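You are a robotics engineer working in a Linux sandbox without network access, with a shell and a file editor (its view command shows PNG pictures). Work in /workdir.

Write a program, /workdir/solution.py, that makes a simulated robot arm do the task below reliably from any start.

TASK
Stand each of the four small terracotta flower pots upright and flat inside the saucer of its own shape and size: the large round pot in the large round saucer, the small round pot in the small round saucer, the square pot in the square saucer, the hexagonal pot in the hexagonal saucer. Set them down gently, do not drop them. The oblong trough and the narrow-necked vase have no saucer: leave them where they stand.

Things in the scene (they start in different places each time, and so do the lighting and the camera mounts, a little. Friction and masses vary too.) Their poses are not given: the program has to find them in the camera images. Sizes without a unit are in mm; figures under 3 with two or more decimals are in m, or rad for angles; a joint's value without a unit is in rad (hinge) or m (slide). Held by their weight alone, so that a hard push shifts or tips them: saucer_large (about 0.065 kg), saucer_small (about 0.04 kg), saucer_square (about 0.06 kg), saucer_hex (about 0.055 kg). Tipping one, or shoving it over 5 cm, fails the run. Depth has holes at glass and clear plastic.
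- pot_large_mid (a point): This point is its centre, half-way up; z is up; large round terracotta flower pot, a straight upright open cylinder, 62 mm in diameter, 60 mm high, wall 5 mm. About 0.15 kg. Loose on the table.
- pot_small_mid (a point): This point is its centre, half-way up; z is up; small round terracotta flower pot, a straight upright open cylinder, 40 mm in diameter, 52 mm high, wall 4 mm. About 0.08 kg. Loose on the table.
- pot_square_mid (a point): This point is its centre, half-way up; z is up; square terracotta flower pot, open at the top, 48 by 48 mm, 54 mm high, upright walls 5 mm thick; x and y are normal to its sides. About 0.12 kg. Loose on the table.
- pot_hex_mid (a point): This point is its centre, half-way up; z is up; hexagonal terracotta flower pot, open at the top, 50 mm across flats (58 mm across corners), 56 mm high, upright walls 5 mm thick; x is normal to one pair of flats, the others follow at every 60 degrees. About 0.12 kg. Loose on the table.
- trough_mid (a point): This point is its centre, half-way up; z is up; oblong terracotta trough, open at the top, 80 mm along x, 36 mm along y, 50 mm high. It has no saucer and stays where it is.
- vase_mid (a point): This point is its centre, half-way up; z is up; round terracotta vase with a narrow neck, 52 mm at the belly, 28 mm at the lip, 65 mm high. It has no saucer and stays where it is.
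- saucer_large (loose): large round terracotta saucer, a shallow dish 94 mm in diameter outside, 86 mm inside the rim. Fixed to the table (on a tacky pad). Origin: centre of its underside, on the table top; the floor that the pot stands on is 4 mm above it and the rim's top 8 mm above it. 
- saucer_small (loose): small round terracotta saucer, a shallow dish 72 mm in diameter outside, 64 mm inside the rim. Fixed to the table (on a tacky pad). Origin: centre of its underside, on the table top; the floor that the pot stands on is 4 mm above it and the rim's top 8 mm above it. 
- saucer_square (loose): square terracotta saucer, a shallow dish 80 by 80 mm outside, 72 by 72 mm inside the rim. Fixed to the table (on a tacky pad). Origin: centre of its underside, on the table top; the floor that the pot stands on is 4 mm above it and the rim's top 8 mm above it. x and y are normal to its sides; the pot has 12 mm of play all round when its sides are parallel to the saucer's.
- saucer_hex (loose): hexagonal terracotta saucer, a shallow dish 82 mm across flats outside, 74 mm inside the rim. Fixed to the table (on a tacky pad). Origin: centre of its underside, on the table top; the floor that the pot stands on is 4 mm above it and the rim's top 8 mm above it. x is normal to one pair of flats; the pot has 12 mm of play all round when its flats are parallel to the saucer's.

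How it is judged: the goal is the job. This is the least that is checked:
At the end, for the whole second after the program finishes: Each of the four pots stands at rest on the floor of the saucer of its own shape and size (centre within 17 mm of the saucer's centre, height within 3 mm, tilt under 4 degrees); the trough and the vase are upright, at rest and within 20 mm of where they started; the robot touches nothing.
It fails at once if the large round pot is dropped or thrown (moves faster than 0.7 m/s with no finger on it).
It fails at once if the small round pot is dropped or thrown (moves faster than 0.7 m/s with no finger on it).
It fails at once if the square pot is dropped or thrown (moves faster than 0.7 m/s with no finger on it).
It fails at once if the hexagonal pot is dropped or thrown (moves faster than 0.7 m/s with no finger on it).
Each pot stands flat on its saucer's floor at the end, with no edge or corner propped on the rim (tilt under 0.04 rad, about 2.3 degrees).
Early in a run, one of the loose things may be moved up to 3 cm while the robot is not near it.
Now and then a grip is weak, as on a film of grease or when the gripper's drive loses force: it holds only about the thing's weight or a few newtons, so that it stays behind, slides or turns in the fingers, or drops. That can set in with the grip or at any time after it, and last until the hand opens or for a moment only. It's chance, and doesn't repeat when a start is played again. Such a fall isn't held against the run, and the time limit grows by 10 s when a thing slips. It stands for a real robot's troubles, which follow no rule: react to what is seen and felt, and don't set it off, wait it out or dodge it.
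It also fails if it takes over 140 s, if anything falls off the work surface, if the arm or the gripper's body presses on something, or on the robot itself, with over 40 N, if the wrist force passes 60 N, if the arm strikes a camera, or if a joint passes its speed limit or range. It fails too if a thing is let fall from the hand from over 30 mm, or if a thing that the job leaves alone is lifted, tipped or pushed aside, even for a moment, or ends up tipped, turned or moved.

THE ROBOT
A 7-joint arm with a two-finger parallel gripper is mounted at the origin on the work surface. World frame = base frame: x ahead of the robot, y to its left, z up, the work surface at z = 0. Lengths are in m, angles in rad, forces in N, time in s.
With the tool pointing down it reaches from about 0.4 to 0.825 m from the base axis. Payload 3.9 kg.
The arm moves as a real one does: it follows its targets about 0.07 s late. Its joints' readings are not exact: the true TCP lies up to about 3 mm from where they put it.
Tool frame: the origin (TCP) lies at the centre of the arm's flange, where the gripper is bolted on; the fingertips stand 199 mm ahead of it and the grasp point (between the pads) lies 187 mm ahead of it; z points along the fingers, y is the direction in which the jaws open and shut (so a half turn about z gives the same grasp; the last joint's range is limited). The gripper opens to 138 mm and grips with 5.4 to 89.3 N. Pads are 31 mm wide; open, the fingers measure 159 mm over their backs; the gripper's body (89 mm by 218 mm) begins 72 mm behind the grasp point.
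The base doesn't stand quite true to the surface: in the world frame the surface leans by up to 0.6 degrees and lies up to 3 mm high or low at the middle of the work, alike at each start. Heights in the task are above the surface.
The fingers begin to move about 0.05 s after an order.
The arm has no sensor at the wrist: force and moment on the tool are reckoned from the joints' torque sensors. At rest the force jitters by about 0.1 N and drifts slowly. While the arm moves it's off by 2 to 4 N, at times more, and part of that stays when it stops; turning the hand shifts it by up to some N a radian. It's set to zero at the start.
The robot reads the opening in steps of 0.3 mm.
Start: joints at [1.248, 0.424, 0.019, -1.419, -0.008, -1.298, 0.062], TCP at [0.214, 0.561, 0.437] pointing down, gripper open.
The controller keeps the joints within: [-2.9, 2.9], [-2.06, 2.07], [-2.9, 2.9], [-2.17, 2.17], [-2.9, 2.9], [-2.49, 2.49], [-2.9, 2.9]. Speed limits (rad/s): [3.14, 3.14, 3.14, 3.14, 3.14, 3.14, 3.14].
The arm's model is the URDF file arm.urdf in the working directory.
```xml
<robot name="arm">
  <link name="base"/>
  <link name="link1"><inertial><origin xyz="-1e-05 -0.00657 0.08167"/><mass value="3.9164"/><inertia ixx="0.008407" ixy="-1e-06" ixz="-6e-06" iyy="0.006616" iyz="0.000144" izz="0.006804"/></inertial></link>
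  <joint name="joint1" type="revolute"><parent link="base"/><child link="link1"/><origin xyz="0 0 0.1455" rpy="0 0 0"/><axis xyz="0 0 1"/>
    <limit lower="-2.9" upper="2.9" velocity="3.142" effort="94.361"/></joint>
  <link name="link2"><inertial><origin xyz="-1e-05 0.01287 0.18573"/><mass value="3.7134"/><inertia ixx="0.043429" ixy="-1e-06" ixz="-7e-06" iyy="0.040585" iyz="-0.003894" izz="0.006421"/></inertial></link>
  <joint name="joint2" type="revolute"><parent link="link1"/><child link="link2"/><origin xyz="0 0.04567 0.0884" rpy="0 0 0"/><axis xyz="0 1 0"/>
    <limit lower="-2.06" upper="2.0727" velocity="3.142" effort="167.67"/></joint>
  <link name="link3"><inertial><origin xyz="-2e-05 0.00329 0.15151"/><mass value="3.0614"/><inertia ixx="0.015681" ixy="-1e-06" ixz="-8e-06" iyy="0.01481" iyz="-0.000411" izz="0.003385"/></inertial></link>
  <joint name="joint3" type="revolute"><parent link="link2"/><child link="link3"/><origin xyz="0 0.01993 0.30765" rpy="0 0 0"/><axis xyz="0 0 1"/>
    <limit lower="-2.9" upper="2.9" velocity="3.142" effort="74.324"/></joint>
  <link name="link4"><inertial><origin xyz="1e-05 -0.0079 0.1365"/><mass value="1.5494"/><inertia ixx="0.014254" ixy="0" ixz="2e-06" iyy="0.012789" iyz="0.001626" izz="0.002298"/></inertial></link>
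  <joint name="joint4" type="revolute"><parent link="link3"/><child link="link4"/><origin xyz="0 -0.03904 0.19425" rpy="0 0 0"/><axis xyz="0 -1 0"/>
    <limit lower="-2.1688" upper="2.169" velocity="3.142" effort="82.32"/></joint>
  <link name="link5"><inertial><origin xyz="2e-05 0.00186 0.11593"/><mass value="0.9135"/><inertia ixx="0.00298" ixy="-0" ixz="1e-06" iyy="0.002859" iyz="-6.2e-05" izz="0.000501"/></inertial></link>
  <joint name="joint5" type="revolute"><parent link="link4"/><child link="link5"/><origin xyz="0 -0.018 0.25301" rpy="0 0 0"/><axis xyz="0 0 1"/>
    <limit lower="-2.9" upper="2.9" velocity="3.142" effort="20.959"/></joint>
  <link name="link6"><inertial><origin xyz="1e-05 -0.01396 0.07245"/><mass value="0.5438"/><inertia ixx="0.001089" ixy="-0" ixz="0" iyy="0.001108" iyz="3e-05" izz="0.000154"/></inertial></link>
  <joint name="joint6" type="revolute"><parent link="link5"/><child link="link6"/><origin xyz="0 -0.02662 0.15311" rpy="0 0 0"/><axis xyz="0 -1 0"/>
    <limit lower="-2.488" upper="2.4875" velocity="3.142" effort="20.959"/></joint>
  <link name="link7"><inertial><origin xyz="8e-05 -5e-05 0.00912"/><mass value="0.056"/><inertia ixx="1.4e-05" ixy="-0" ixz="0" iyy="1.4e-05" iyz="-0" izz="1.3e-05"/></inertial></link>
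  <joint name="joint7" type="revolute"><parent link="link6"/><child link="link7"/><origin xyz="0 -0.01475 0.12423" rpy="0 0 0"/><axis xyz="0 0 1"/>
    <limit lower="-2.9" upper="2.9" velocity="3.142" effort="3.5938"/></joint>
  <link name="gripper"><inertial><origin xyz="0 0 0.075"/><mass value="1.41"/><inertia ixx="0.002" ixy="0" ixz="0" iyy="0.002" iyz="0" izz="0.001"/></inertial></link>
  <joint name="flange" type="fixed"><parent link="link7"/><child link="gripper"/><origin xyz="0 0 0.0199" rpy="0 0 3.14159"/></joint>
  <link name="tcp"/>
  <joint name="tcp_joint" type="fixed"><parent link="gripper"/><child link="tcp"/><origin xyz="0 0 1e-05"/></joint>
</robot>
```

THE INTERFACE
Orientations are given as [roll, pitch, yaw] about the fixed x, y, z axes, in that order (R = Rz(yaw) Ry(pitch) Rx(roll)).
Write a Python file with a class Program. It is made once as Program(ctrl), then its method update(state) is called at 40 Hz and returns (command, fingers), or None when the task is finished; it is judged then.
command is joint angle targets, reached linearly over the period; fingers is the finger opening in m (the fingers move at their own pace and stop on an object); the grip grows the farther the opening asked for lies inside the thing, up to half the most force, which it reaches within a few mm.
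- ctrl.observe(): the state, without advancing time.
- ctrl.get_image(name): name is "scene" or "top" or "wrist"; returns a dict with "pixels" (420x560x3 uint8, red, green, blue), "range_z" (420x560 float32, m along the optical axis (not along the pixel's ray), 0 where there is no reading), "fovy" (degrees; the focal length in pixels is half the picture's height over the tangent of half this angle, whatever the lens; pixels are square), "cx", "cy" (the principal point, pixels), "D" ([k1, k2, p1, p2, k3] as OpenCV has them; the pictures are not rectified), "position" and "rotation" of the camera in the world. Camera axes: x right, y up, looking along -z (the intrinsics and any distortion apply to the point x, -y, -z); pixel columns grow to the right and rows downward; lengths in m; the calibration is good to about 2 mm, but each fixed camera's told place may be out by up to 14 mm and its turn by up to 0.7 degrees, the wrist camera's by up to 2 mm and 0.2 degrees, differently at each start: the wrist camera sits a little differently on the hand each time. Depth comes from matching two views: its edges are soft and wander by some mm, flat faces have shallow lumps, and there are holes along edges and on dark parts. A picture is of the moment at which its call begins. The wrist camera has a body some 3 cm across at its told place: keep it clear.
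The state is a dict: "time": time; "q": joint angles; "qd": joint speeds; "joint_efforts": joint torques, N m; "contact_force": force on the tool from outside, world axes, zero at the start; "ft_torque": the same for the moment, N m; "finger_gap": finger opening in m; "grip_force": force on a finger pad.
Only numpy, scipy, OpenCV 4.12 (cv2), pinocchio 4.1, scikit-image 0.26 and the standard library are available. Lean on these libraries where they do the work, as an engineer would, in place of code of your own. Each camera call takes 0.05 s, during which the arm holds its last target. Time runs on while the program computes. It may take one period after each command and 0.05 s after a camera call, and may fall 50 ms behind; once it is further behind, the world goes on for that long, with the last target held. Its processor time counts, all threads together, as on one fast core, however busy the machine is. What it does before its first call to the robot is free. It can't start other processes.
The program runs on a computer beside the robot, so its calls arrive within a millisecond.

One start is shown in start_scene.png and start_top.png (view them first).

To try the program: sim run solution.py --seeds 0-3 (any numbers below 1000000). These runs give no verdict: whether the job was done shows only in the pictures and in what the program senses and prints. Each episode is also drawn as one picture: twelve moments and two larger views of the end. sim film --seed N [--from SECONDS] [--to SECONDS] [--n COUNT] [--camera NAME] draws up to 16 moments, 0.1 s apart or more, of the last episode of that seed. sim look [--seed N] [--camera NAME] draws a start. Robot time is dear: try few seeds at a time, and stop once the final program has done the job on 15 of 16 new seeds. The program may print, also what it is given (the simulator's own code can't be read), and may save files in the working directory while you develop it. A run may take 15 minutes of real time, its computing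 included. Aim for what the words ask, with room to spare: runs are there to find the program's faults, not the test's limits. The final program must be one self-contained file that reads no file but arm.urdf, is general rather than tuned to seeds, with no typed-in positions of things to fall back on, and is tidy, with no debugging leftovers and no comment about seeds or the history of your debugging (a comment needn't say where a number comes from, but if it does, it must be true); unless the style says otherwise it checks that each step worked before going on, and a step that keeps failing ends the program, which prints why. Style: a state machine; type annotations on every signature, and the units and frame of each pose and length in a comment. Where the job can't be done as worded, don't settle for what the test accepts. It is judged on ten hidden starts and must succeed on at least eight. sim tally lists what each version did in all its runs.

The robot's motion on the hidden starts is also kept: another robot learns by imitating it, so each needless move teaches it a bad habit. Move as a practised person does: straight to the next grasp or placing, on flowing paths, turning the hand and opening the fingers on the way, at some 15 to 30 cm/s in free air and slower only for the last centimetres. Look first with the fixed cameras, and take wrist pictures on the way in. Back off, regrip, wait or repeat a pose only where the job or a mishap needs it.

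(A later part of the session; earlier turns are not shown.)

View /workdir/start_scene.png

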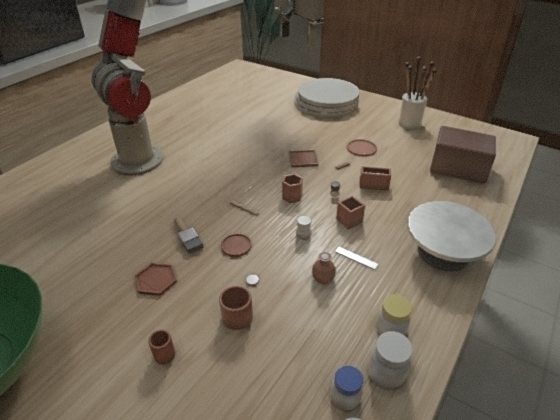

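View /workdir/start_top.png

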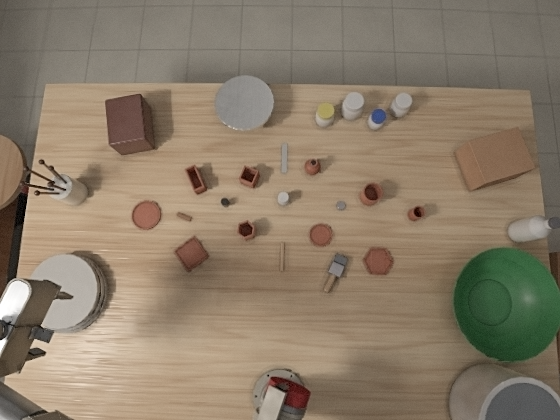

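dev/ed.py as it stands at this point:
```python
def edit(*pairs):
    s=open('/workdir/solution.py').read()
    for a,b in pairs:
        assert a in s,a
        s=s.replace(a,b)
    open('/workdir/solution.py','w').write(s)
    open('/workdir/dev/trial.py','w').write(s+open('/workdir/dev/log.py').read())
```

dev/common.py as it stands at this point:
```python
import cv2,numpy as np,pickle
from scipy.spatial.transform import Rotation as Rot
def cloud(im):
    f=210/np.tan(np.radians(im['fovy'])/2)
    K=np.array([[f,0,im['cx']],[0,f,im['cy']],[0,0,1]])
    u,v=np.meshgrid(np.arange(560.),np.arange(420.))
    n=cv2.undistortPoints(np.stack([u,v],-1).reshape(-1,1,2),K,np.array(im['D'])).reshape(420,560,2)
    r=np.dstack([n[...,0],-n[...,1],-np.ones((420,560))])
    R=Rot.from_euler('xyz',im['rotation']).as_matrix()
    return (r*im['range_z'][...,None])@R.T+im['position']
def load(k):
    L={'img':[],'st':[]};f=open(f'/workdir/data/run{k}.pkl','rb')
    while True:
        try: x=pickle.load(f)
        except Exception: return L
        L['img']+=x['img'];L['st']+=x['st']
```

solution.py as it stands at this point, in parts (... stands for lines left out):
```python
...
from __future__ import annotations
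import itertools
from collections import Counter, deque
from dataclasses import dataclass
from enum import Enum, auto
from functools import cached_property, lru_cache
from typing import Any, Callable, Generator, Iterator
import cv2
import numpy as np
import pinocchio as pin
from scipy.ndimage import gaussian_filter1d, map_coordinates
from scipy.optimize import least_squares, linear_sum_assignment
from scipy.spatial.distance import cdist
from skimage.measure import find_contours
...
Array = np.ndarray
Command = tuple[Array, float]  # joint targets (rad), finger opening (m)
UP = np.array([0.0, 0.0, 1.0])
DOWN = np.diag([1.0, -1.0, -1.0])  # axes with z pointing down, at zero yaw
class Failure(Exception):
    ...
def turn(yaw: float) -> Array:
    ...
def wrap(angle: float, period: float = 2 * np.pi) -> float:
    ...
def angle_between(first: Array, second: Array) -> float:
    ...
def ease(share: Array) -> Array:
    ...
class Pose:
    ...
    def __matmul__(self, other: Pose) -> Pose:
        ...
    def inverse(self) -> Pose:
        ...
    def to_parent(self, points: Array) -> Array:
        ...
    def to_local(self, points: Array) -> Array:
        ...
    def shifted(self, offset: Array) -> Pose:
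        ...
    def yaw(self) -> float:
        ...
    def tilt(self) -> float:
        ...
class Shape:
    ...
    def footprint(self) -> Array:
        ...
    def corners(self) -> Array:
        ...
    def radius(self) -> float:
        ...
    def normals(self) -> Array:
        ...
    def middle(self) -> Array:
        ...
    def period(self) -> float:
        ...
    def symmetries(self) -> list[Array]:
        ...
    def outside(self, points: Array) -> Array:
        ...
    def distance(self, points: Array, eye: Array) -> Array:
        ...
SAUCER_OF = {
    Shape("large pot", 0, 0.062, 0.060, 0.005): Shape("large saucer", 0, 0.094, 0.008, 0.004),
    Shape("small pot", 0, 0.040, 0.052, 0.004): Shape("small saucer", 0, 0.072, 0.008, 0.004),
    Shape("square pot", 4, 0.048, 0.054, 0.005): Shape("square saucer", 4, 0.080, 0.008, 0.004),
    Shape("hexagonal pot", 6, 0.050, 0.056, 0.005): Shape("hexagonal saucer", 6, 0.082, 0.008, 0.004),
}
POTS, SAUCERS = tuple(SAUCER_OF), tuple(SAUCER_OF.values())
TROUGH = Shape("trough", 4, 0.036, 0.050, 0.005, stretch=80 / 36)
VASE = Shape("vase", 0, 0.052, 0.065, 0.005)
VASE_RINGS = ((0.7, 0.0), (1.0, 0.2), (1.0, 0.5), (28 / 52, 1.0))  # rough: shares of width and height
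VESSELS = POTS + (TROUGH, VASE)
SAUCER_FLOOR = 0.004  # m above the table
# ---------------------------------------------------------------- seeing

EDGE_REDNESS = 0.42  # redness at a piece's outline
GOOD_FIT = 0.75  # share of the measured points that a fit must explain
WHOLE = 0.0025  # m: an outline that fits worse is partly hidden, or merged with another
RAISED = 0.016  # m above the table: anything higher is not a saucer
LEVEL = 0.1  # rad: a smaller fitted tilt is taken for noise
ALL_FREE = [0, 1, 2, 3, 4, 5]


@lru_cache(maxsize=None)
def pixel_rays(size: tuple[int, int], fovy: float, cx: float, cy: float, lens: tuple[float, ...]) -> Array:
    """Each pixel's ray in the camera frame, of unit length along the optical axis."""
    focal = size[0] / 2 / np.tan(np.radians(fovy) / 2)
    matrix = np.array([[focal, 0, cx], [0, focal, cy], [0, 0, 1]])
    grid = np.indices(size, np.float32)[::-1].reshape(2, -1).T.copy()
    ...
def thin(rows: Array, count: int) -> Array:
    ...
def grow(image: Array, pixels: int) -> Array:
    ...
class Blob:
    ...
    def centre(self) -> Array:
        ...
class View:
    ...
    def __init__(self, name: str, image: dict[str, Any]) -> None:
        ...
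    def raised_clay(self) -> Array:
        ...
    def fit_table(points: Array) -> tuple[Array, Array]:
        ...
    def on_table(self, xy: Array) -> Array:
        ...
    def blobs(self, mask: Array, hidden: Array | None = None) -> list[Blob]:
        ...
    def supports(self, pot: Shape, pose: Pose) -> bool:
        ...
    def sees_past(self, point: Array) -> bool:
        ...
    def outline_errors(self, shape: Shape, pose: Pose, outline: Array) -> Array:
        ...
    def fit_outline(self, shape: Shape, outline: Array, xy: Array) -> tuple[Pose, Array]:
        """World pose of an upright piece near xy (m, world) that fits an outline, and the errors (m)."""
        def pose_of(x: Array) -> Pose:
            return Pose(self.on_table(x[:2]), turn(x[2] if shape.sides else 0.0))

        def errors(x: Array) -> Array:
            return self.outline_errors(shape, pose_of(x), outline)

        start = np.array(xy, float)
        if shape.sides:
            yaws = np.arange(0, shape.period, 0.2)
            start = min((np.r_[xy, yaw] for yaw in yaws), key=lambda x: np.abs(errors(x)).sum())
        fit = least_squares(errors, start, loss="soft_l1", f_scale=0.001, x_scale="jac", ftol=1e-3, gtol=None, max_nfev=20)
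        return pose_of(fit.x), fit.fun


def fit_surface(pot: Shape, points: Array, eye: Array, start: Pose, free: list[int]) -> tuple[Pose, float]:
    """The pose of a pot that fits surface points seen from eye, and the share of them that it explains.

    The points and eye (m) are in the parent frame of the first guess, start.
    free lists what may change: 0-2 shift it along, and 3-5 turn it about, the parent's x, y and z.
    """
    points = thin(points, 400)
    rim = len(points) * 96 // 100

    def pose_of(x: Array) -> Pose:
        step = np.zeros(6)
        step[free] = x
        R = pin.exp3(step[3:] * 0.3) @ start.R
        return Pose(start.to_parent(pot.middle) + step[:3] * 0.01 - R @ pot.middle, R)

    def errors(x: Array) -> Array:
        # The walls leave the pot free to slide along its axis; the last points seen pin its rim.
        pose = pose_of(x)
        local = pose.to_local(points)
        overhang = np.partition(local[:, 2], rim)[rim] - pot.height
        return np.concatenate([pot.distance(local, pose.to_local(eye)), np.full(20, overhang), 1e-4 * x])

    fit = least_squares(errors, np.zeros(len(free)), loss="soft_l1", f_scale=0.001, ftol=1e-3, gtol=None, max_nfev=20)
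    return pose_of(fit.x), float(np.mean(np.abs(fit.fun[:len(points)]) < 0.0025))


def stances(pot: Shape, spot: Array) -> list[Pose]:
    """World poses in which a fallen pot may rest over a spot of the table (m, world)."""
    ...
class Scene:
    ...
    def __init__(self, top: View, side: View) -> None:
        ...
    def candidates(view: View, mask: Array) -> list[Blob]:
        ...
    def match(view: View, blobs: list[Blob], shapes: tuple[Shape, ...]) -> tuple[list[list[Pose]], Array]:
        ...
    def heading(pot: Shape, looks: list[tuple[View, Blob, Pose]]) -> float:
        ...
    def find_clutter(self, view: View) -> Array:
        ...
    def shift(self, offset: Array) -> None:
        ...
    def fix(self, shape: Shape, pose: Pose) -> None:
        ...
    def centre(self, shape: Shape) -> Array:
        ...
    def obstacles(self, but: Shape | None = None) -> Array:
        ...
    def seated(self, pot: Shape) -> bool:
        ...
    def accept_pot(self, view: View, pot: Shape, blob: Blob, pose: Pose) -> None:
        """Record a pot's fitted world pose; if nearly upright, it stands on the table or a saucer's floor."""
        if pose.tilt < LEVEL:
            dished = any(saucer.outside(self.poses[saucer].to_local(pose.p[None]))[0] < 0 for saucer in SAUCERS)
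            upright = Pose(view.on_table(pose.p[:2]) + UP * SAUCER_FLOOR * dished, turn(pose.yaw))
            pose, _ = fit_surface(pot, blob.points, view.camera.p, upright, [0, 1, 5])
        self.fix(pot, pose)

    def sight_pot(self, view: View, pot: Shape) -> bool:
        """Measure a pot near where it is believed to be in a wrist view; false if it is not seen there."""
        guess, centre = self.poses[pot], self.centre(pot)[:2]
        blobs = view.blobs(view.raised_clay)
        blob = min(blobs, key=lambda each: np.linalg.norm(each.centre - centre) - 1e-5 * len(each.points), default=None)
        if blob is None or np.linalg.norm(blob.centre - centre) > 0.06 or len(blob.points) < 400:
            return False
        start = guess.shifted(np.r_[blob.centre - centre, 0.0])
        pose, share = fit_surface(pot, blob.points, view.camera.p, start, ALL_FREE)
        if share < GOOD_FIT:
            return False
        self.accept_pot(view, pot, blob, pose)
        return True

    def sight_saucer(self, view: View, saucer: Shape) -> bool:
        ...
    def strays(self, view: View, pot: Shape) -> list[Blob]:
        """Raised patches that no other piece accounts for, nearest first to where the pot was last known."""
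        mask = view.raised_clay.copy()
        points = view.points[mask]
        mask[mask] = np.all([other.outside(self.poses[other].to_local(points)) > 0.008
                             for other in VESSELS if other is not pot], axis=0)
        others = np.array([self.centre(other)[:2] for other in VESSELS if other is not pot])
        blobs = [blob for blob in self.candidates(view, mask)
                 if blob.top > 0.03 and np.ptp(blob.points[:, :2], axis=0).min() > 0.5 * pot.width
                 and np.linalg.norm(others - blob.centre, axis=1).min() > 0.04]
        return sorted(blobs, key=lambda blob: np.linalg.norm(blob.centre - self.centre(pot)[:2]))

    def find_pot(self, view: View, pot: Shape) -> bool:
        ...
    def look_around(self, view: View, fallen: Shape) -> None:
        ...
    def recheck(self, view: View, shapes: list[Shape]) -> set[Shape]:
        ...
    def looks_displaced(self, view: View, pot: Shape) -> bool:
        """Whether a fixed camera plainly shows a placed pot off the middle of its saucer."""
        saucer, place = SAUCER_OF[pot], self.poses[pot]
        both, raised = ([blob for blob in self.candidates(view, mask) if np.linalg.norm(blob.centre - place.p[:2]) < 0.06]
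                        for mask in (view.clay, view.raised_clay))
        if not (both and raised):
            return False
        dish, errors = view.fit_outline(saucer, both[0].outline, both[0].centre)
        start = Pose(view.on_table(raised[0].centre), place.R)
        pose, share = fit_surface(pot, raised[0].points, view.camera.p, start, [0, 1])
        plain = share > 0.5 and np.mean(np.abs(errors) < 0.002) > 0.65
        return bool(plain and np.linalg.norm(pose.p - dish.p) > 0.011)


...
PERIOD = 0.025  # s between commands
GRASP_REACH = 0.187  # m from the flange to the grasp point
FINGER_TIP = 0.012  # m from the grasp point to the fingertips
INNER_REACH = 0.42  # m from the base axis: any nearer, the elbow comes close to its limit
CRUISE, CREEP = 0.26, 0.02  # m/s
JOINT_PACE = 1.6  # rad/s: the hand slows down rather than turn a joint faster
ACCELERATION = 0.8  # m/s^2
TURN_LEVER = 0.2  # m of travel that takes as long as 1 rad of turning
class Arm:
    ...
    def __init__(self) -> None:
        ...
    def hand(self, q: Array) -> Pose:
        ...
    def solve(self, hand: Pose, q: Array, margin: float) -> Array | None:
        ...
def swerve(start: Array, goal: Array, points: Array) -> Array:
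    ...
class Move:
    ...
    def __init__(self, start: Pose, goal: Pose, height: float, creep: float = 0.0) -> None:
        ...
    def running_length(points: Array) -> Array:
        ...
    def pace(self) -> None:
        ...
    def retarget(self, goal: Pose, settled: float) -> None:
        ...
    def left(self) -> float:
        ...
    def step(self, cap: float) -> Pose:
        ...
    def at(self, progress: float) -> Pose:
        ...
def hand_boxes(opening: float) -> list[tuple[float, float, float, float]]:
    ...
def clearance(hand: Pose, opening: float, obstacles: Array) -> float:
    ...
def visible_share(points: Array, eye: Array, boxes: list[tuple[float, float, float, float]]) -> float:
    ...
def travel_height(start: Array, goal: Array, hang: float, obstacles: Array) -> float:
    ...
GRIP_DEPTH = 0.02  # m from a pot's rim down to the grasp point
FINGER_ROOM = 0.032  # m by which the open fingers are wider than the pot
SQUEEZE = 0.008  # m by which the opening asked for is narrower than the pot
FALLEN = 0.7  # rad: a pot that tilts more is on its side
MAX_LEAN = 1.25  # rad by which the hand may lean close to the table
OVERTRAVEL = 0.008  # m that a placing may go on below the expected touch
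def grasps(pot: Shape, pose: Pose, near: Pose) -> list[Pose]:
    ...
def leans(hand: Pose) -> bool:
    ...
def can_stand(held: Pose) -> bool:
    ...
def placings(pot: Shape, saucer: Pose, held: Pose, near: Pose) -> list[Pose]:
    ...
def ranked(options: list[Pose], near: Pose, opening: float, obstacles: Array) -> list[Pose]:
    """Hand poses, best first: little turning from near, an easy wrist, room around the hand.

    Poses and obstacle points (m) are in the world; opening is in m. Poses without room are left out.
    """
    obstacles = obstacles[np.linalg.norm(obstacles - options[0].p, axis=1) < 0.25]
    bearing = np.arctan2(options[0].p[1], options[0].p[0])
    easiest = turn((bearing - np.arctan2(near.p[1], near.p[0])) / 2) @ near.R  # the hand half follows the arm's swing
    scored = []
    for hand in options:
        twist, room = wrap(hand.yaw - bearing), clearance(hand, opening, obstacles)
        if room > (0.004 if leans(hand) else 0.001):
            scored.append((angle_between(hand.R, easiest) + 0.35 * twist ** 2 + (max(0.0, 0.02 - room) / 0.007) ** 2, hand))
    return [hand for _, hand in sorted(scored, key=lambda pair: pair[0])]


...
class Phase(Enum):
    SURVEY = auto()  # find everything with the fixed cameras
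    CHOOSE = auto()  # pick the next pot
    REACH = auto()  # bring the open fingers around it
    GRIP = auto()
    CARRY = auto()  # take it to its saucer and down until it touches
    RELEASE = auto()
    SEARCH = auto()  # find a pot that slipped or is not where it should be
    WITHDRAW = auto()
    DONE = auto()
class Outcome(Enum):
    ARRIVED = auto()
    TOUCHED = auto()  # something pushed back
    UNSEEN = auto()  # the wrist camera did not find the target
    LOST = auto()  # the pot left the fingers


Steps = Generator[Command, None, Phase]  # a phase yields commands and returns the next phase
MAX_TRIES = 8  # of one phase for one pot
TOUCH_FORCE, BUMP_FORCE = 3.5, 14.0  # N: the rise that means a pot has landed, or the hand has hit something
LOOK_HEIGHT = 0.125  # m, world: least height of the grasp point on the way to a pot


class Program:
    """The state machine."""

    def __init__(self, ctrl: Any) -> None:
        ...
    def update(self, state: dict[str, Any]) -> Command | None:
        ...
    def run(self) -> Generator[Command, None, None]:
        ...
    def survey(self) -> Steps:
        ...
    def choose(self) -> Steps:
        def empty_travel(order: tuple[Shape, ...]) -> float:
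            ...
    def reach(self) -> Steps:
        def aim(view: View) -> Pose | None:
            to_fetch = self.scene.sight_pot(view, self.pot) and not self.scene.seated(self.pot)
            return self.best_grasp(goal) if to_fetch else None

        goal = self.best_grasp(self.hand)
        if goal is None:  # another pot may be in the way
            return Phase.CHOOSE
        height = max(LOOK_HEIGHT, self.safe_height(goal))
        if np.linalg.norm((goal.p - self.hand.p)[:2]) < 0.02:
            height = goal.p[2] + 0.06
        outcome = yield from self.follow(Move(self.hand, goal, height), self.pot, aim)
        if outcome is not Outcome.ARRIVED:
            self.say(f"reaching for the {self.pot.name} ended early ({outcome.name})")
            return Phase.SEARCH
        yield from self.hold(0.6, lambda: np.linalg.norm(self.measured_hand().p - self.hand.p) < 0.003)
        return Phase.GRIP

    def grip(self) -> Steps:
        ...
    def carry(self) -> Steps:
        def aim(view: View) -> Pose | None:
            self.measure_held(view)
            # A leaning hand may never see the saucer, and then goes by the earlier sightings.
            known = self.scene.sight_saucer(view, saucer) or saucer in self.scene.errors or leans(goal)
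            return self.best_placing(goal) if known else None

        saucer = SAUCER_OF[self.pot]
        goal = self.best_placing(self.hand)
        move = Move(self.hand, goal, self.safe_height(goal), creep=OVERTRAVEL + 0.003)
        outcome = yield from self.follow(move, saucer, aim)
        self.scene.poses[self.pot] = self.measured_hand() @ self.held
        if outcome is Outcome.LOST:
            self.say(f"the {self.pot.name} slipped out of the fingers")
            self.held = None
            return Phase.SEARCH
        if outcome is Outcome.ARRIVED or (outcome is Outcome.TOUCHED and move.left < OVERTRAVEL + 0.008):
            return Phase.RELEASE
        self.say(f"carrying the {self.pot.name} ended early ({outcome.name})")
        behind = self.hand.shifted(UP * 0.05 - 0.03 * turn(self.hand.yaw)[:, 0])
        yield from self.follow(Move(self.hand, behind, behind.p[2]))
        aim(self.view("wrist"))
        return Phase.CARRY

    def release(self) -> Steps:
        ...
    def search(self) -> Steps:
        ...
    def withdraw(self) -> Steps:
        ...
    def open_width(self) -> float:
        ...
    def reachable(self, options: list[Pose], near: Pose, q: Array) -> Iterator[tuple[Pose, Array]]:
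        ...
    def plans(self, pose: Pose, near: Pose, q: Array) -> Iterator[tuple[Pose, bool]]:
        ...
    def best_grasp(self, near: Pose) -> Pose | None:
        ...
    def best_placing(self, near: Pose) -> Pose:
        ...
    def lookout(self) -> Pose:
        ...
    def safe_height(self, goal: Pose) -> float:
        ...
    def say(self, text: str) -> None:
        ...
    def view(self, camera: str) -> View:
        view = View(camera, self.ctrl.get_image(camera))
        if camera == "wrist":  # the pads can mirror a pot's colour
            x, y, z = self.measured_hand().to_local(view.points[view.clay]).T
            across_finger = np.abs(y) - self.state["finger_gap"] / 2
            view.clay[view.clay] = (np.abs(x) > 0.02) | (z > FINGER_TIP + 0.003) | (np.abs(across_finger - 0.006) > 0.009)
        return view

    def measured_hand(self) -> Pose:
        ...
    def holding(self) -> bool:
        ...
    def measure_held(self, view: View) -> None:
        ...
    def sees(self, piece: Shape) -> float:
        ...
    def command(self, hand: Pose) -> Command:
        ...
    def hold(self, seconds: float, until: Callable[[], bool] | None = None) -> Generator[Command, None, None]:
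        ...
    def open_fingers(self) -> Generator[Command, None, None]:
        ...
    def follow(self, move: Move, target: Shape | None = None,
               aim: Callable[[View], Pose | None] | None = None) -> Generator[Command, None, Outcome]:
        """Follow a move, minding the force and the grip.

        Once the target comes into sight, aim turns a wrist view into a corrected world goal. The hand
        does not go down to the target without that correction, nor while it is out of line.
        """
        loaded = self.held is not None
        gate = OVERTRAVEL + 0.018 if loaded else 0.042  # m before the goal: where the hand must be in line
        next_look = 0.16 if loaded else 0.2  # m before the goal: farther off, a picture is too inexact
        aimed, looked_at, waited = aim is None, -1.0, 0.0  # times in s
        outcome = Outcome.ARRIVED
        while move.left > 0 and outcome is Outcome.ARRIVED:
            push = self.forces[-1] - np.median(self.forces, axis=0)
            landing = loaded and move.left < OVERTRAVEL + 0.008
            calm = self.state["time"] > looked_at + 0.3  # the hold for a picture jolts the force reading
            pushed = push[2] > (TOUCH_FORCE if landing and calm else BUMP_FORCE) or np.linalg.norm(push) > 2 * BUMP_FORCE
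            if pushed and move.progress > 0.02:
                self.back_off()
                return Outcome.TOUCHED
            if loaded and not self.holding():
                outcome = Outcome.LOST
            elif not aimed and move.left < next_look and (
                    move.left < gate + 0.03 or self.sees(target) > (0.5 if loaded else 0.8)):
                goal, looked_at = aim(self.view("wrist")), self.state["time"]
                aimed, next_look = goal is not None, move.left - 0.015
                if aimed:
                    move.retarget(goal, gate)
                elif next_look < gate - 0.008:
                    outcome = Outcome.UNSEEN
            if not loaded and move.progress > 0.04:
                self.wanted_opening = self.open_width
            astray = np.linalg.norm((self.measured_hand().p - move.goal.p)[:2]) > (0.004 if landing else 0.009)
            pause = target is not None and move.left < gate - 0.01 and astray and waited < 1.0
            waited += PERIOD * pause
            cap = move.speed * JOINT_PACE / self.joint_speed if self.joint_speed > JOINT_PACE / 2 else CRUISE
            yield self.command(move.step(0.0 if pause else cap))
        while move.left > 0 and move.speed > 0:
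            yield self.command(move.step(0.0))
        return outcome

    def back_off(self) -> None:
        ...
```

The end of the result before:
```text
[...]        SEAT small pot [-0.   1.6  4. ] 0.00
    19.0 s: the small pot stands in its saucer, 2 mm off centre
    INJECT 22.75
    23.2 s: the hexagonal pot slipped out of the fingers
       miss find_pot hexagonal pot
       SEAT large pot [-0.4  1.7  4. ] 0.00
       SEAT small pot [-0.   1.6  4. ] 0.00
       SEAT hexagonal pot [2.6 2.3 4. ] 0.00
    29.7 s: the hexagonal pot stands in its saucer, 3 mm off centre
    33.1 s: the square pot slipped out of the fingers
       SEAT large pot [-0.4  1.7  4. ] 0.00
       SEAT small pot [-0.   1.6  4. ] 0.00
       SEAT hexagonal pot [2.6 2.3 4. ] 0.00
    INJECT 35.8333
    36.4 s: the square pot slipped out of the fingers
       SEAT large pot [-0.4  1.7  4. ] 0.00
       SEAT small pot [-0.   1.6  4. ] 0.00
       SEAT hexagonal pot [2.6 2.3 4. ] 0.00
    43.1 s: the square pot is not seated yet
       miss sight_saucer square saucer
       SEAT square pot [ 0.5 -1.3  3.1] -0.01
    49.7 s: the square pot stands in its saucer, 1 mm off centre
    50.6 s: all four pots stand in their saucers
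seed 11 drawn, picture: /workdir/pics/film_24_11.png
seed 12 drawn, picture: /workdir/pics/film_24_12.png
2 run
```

```bash
cd /workdir/dev; python3 - <<'E'
from ed import edit
s=open('../solution.py').read()
def cut(a,b): i=s.index(a); return s[i:s.index(b,i)]
edit((cut("        mask = view.raised_clay.copy()","        others = np.array"),""),
("self.candidates(view, mask)\n                 if blob.top > 0.03","self.candidates(view, self.unclaimed(view, pot))\n                 if blob.top > 0.03"),
("blobs = view.blobs(view.raised_clay)","blobs = view.blobs(self.unclaimed(view, pot))"),
("    def sight_pot(",'''    def unclaimed(self, view: View, pot: Shape) -> Array:
        """The raised terracotta pixels that may be a pot's, as no other vessel is known to be there."""
        mask = view.raised_clay.copy()
        points = view.points[mask]
        mask[mask] = np.all([other.outside(self.poses[other].to_local(points)).clip(
            min=np.abs(self.poses[other].to_local(points)[:, 2] - other.height / 2) - other.height / 2) > 0.008
            for other in VESSELS if other is not pot], axis=0)
        return mask

    def sight_pot('''))
s=open('../solution.py').read()
edit((cut("        mask[mask] = np.all([other","        return mask\n"),'''        free = np.ones(len(points), bool)
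        for other in VESSELS:
            if other is not pot:
                local = self.poses[other].to_local(points)
                past_ends = np.abs(local[:, 2] - other.height / 2) - other.height / 2
                free &= np.maximum(other.outside(local), past_ends) > 0.008
        mask[mask] = free
'''),
('''        fit = least_squares(errors, start, loss="soft_l1", f_scale=0.001, x_scale="jac", ftol=1e-3, gtol=None, max_nfev=20)''','''        fit = least_squares(errors, start, x_scale="jac", **ROBUST_FIT)'''),
('loss="soft_l1", f_scale=0.001, ftol=1e-3, gtol=None, max_nfev=20)','**ROBUST_FIT)'),
("ALL_FREE = [0, 1, 2, 3, 4, 5]\n",'ALL_FREE = [0, 1, 2, 3, 4, 5]\nROBUST_FIT = {"loss": "soft_l1", "f_scale": 0.001, "ftol": 1e-3, "gtol": None, "max_nfev": 20}\n'),
('''        both, raised = ([blob for blob in self.candidates(view, mask) if np.linalg.norm(blob.centre - place.p[:2]) < 0.06]
                        for mask''','''        both, raised = ([blob for blob in self.candidates(view, mask)
                         if np.linalg.norm(blob.centre - place.p[:2]) < 0.06]
                        for mask'''),
('''            scored.append((angle_between(hand.R, easiest) + 0.35 * twist ** 2 + (max(0.0, 0.02 - room) / 0.007) ** 2, hand))''','''            cramp = max(0.0, 0.02 - room) / 0.007
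            scored.append((angle_between(hand.R, easiest) + 0.35 * twist ** 2 + cramp ** 2, hand))'''),
(cut("            across_finger =","        return view\n"),'''            off_finger = np.abs(np.abs(y) - self.state["finger_gap"] / 2 - 0.006)  # m from a finger's mid-plane
            view.clay[view.clay] = (np.abs(x) > 0.02) | (z > FINGER_TIP + 0.003) | (off_finger > 0.009)
'''),
(cut("            pushed = push[2]","                self.back_off()"),'''            limit = TOUCH_FORCE if landing and calm else BUMP_FORCE
            if move.progress > 0.02 and (push[2] > limit or np.linalg.norm(push) > 2 * BUMP_FORCE):
'''),
("[:2]) < 0.02:\n            height = goal.p[2] + 0.06","[:2]) < 0.02 and angle_between(goal.R, self.hand.R) < 0.3:\n            height = goal.p[2] + 0.06  # already over it"),
("move.left < OVERTRAVEL + 0.008","move.left < LANDING"),
("LOOK_HEIGHT = 0.125 ","LANDING = OVERTRAVEL + 0.008  # m before the end of a placing within which the pot should touch\nLOOK_HEIGHT = 0.125 "),
)
E
cd ..; awk 'length>120' solution.py; python3 - <<'E'
import sys,time;sys.path.insert(0,'dev')
from common import load
from solution import *
I=load(21)['img'];sc=Scene(View('top',I[1][2]),View('scene',I[2][2]))
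for d in (1,3): sc.poses[POTS[d]]=sc.poses[SAUCERS[d]]
for n,st,im in I[3:]:
    v=View(n,im)
    if n=='top': sc.recheck(v,[POTS[0]])
    if n=='wrist' and st['time']>27.4:
        f=sc.find_pot(v,POTS[2]) if st['time']<30.3 else '';t=time.time();print(st['time'],f,sc.sight_pot(v,POTS[0]),sc.poses[POTS[0]].p.round(4),round(time.time()-t,3))
E
sim run solution.py --seeds 100-107
```

```text
27.5417 False True [ 0.6619 -0.0987  0.0049] 0.015
29.575 True True [ 0.6603 -0.0957  0.0053] 0.01
29.7917 True True [ 0.6605 -0.0955  0.0053] 0.011
31.0  True [ 0.6624 -0.0929  0.005 ] 0.012
31.175  True [ 0.6627 -0.0928  0.005 ] 0.015
seed 100: ran (29.13 s, 0.51 s of it while the program computed)
  peaks (forces smoothed over 0.04 s; joint_speed as a share of its limit): {'wrist_N': 7.89, 'joint_speed': 0.35}
  printed:
    7.5 s: the large pot stands in its saucer, 6 mm off centre
    14.1 s: the hexagonal pot stands in its saucer, 1 mm off centre
    21.1 s: the small pot stands in its saucer, 3 mm off centre
    26.8 s: the square pot stands in its saucer, 2 mm off centre
    27.7 s: all four pots stand in their saucers
seed 101: ran (29.59 s, 0.42 s of it while the program computed)
  peaks (forces smoothed over 0.04 s; joint_speed as a share of its limit): {'wrist_N': 8.01, 'joint_speed': 0.37}
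  printed:
    9.0 s: the small pot stands in its saucer, 3 mm off centre
    14.8 s: the large pot stands in its saucer, 1 mm off centre
    20.7 s: the hexagonal pot stands in its saucer, 1 mm off centre
    27.1 s: the square pot stands in its saucer, 2 mm off centre
    28.1 s: all four pots stand in their saucers
seed 102: ran (27.54 s, 0.54 s of it while the program computed)
  peaks (forces smoothed over 0.04 s; joint_speed as a share of its limit): {'wrist_N': 8.4, 'joint_speed': 0.31}
  printed:
    6.0 s: the hexagonal pot stands in its saucer, 1 mm off centre
    10.7 s: the large pot stands in its saucer, 1 mm off centre
    13.7 s: the square pot slipped out of the fingers
    18.9 s: the square pot stands in its saucer, 1 mm off centre
    25.1 s: the small pot stands in its saucer, 0 mm off centre
    26.1 s: all four pots stand in their saucers
seed 103: ran (26.93 s, 0.23 s of it while the program computed)
  peaks (forces smoothed over 0.04 s; joint_speed as a share of its limit): {'wrist_N': 7.38, 'joint_speed': 0.3}
  printed:
    7.3 s: the hexagonal pot stands in its saucer, 1 mm off centre
    13.4 s: the large pot stands in its saucer, 2 mm off centre
    19.0 s: the small pot stands in its saucer, 0 mm off centre
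    24.5 s: the square pot stands in its saucer, 1 mm off centre
    25.5 s: all four pots stand in their saucers
seed 104: ran (27.6 s, 0.55 s of it while the program computed)
  peaks (forces smoothed over 0.04 s; joint_speed as a share of its limit): {'wrist_N': 7.78, 'joint_speed': 0.3}
  printed:
    8.2 s: the small pot stands in its saucer, 0 mm off centre
    13.6 s: the large pot stands in its saucer, 2 mm off centre
    19.5 s: the square pot stands in its saucer, 2 mm off centre
    25.2 s: the hexagonal pot stands in its saucer, 3 mm off centre
    26.1 s: all four pots stand in their saucers
seed 105: ran (24.37 s, 0.42 s of it while the program computed)
  peaks (forces smoothed over 0.04 s; joint_speed as a share of its limit): {'wrist_N': 6.05, 'joint_speed': 0.38}
  printed:
    6.1 s: the large pot stands in its saucer, 3 mm off centre
    10.9 s: the small pot stands in its saucer, 0 mm off centre
    16.6 s: the hexagonal pot stands in its saucer, 2 mm off centre
    22.0 s: the square pot stands in its saucer, 2 mm off centre
    22.9 s: all four pots stand in their saucers
seed 106: ran (27.82 s, 0.34 s of it while the program computed)
  peaks (forces smoothed over 0.04 s; joint_speed as a share of its limit): {'wrist_N': 8.79, 'joint_speed': 0.42}
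  printed:
    7.5 s: the hexagonal pot stands in its saucer, 3 mm off centre
    12.7 s: the small pot stands in its saucer, 3 mm off centre
    18.7 s: the square pot stands in its saucer, 3 mm off centre
    25.4 s: the large pot stands in its saucer, 2 mm off centre
    26.4 s: all four pots stand in their saucers
seed 107: ran (26.84 s, 0.34 s of it while the program computed)
  peaks (forces smoothed over 0.04 s; joint_speed as a share of its limit): {'wrist_N': 8.57, 'joint_speed': 0.41}
  printed:
    6.3 s: the hexagonal pot stands in its saucer, 1 mm off centre
    12.7 s: the small pot stands in its saucer, 1 mm off centre
    18.3 s: the square pot stands in its saucer, 1 mm off centre
    24.5 s: the large pot stands in its saucer, 1 mm off centre
    25.4 s: all four pots stand in their saucers
seed 100 drawn, picture: /workdir/pics/film_32_100.png
seed 101 drawn, picture: /workdir/pics/film_32_101.png
seed 102 drawn, picture: /workdir/pics/film_32_102.png
seed 103 drawn, picture: /workdir/pics/film_32_103.png
seed 104 drawn, picture: /workdir/pics/film_32_104.png
seed 105 drawn, picture: /workdir/pics/film_32_105.png
seed 106 drawn, picture: /workdir/pics/film_32_106.png
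seed 107 drawn, picture: /workdir/pics/film_32_107.png
8 run
```

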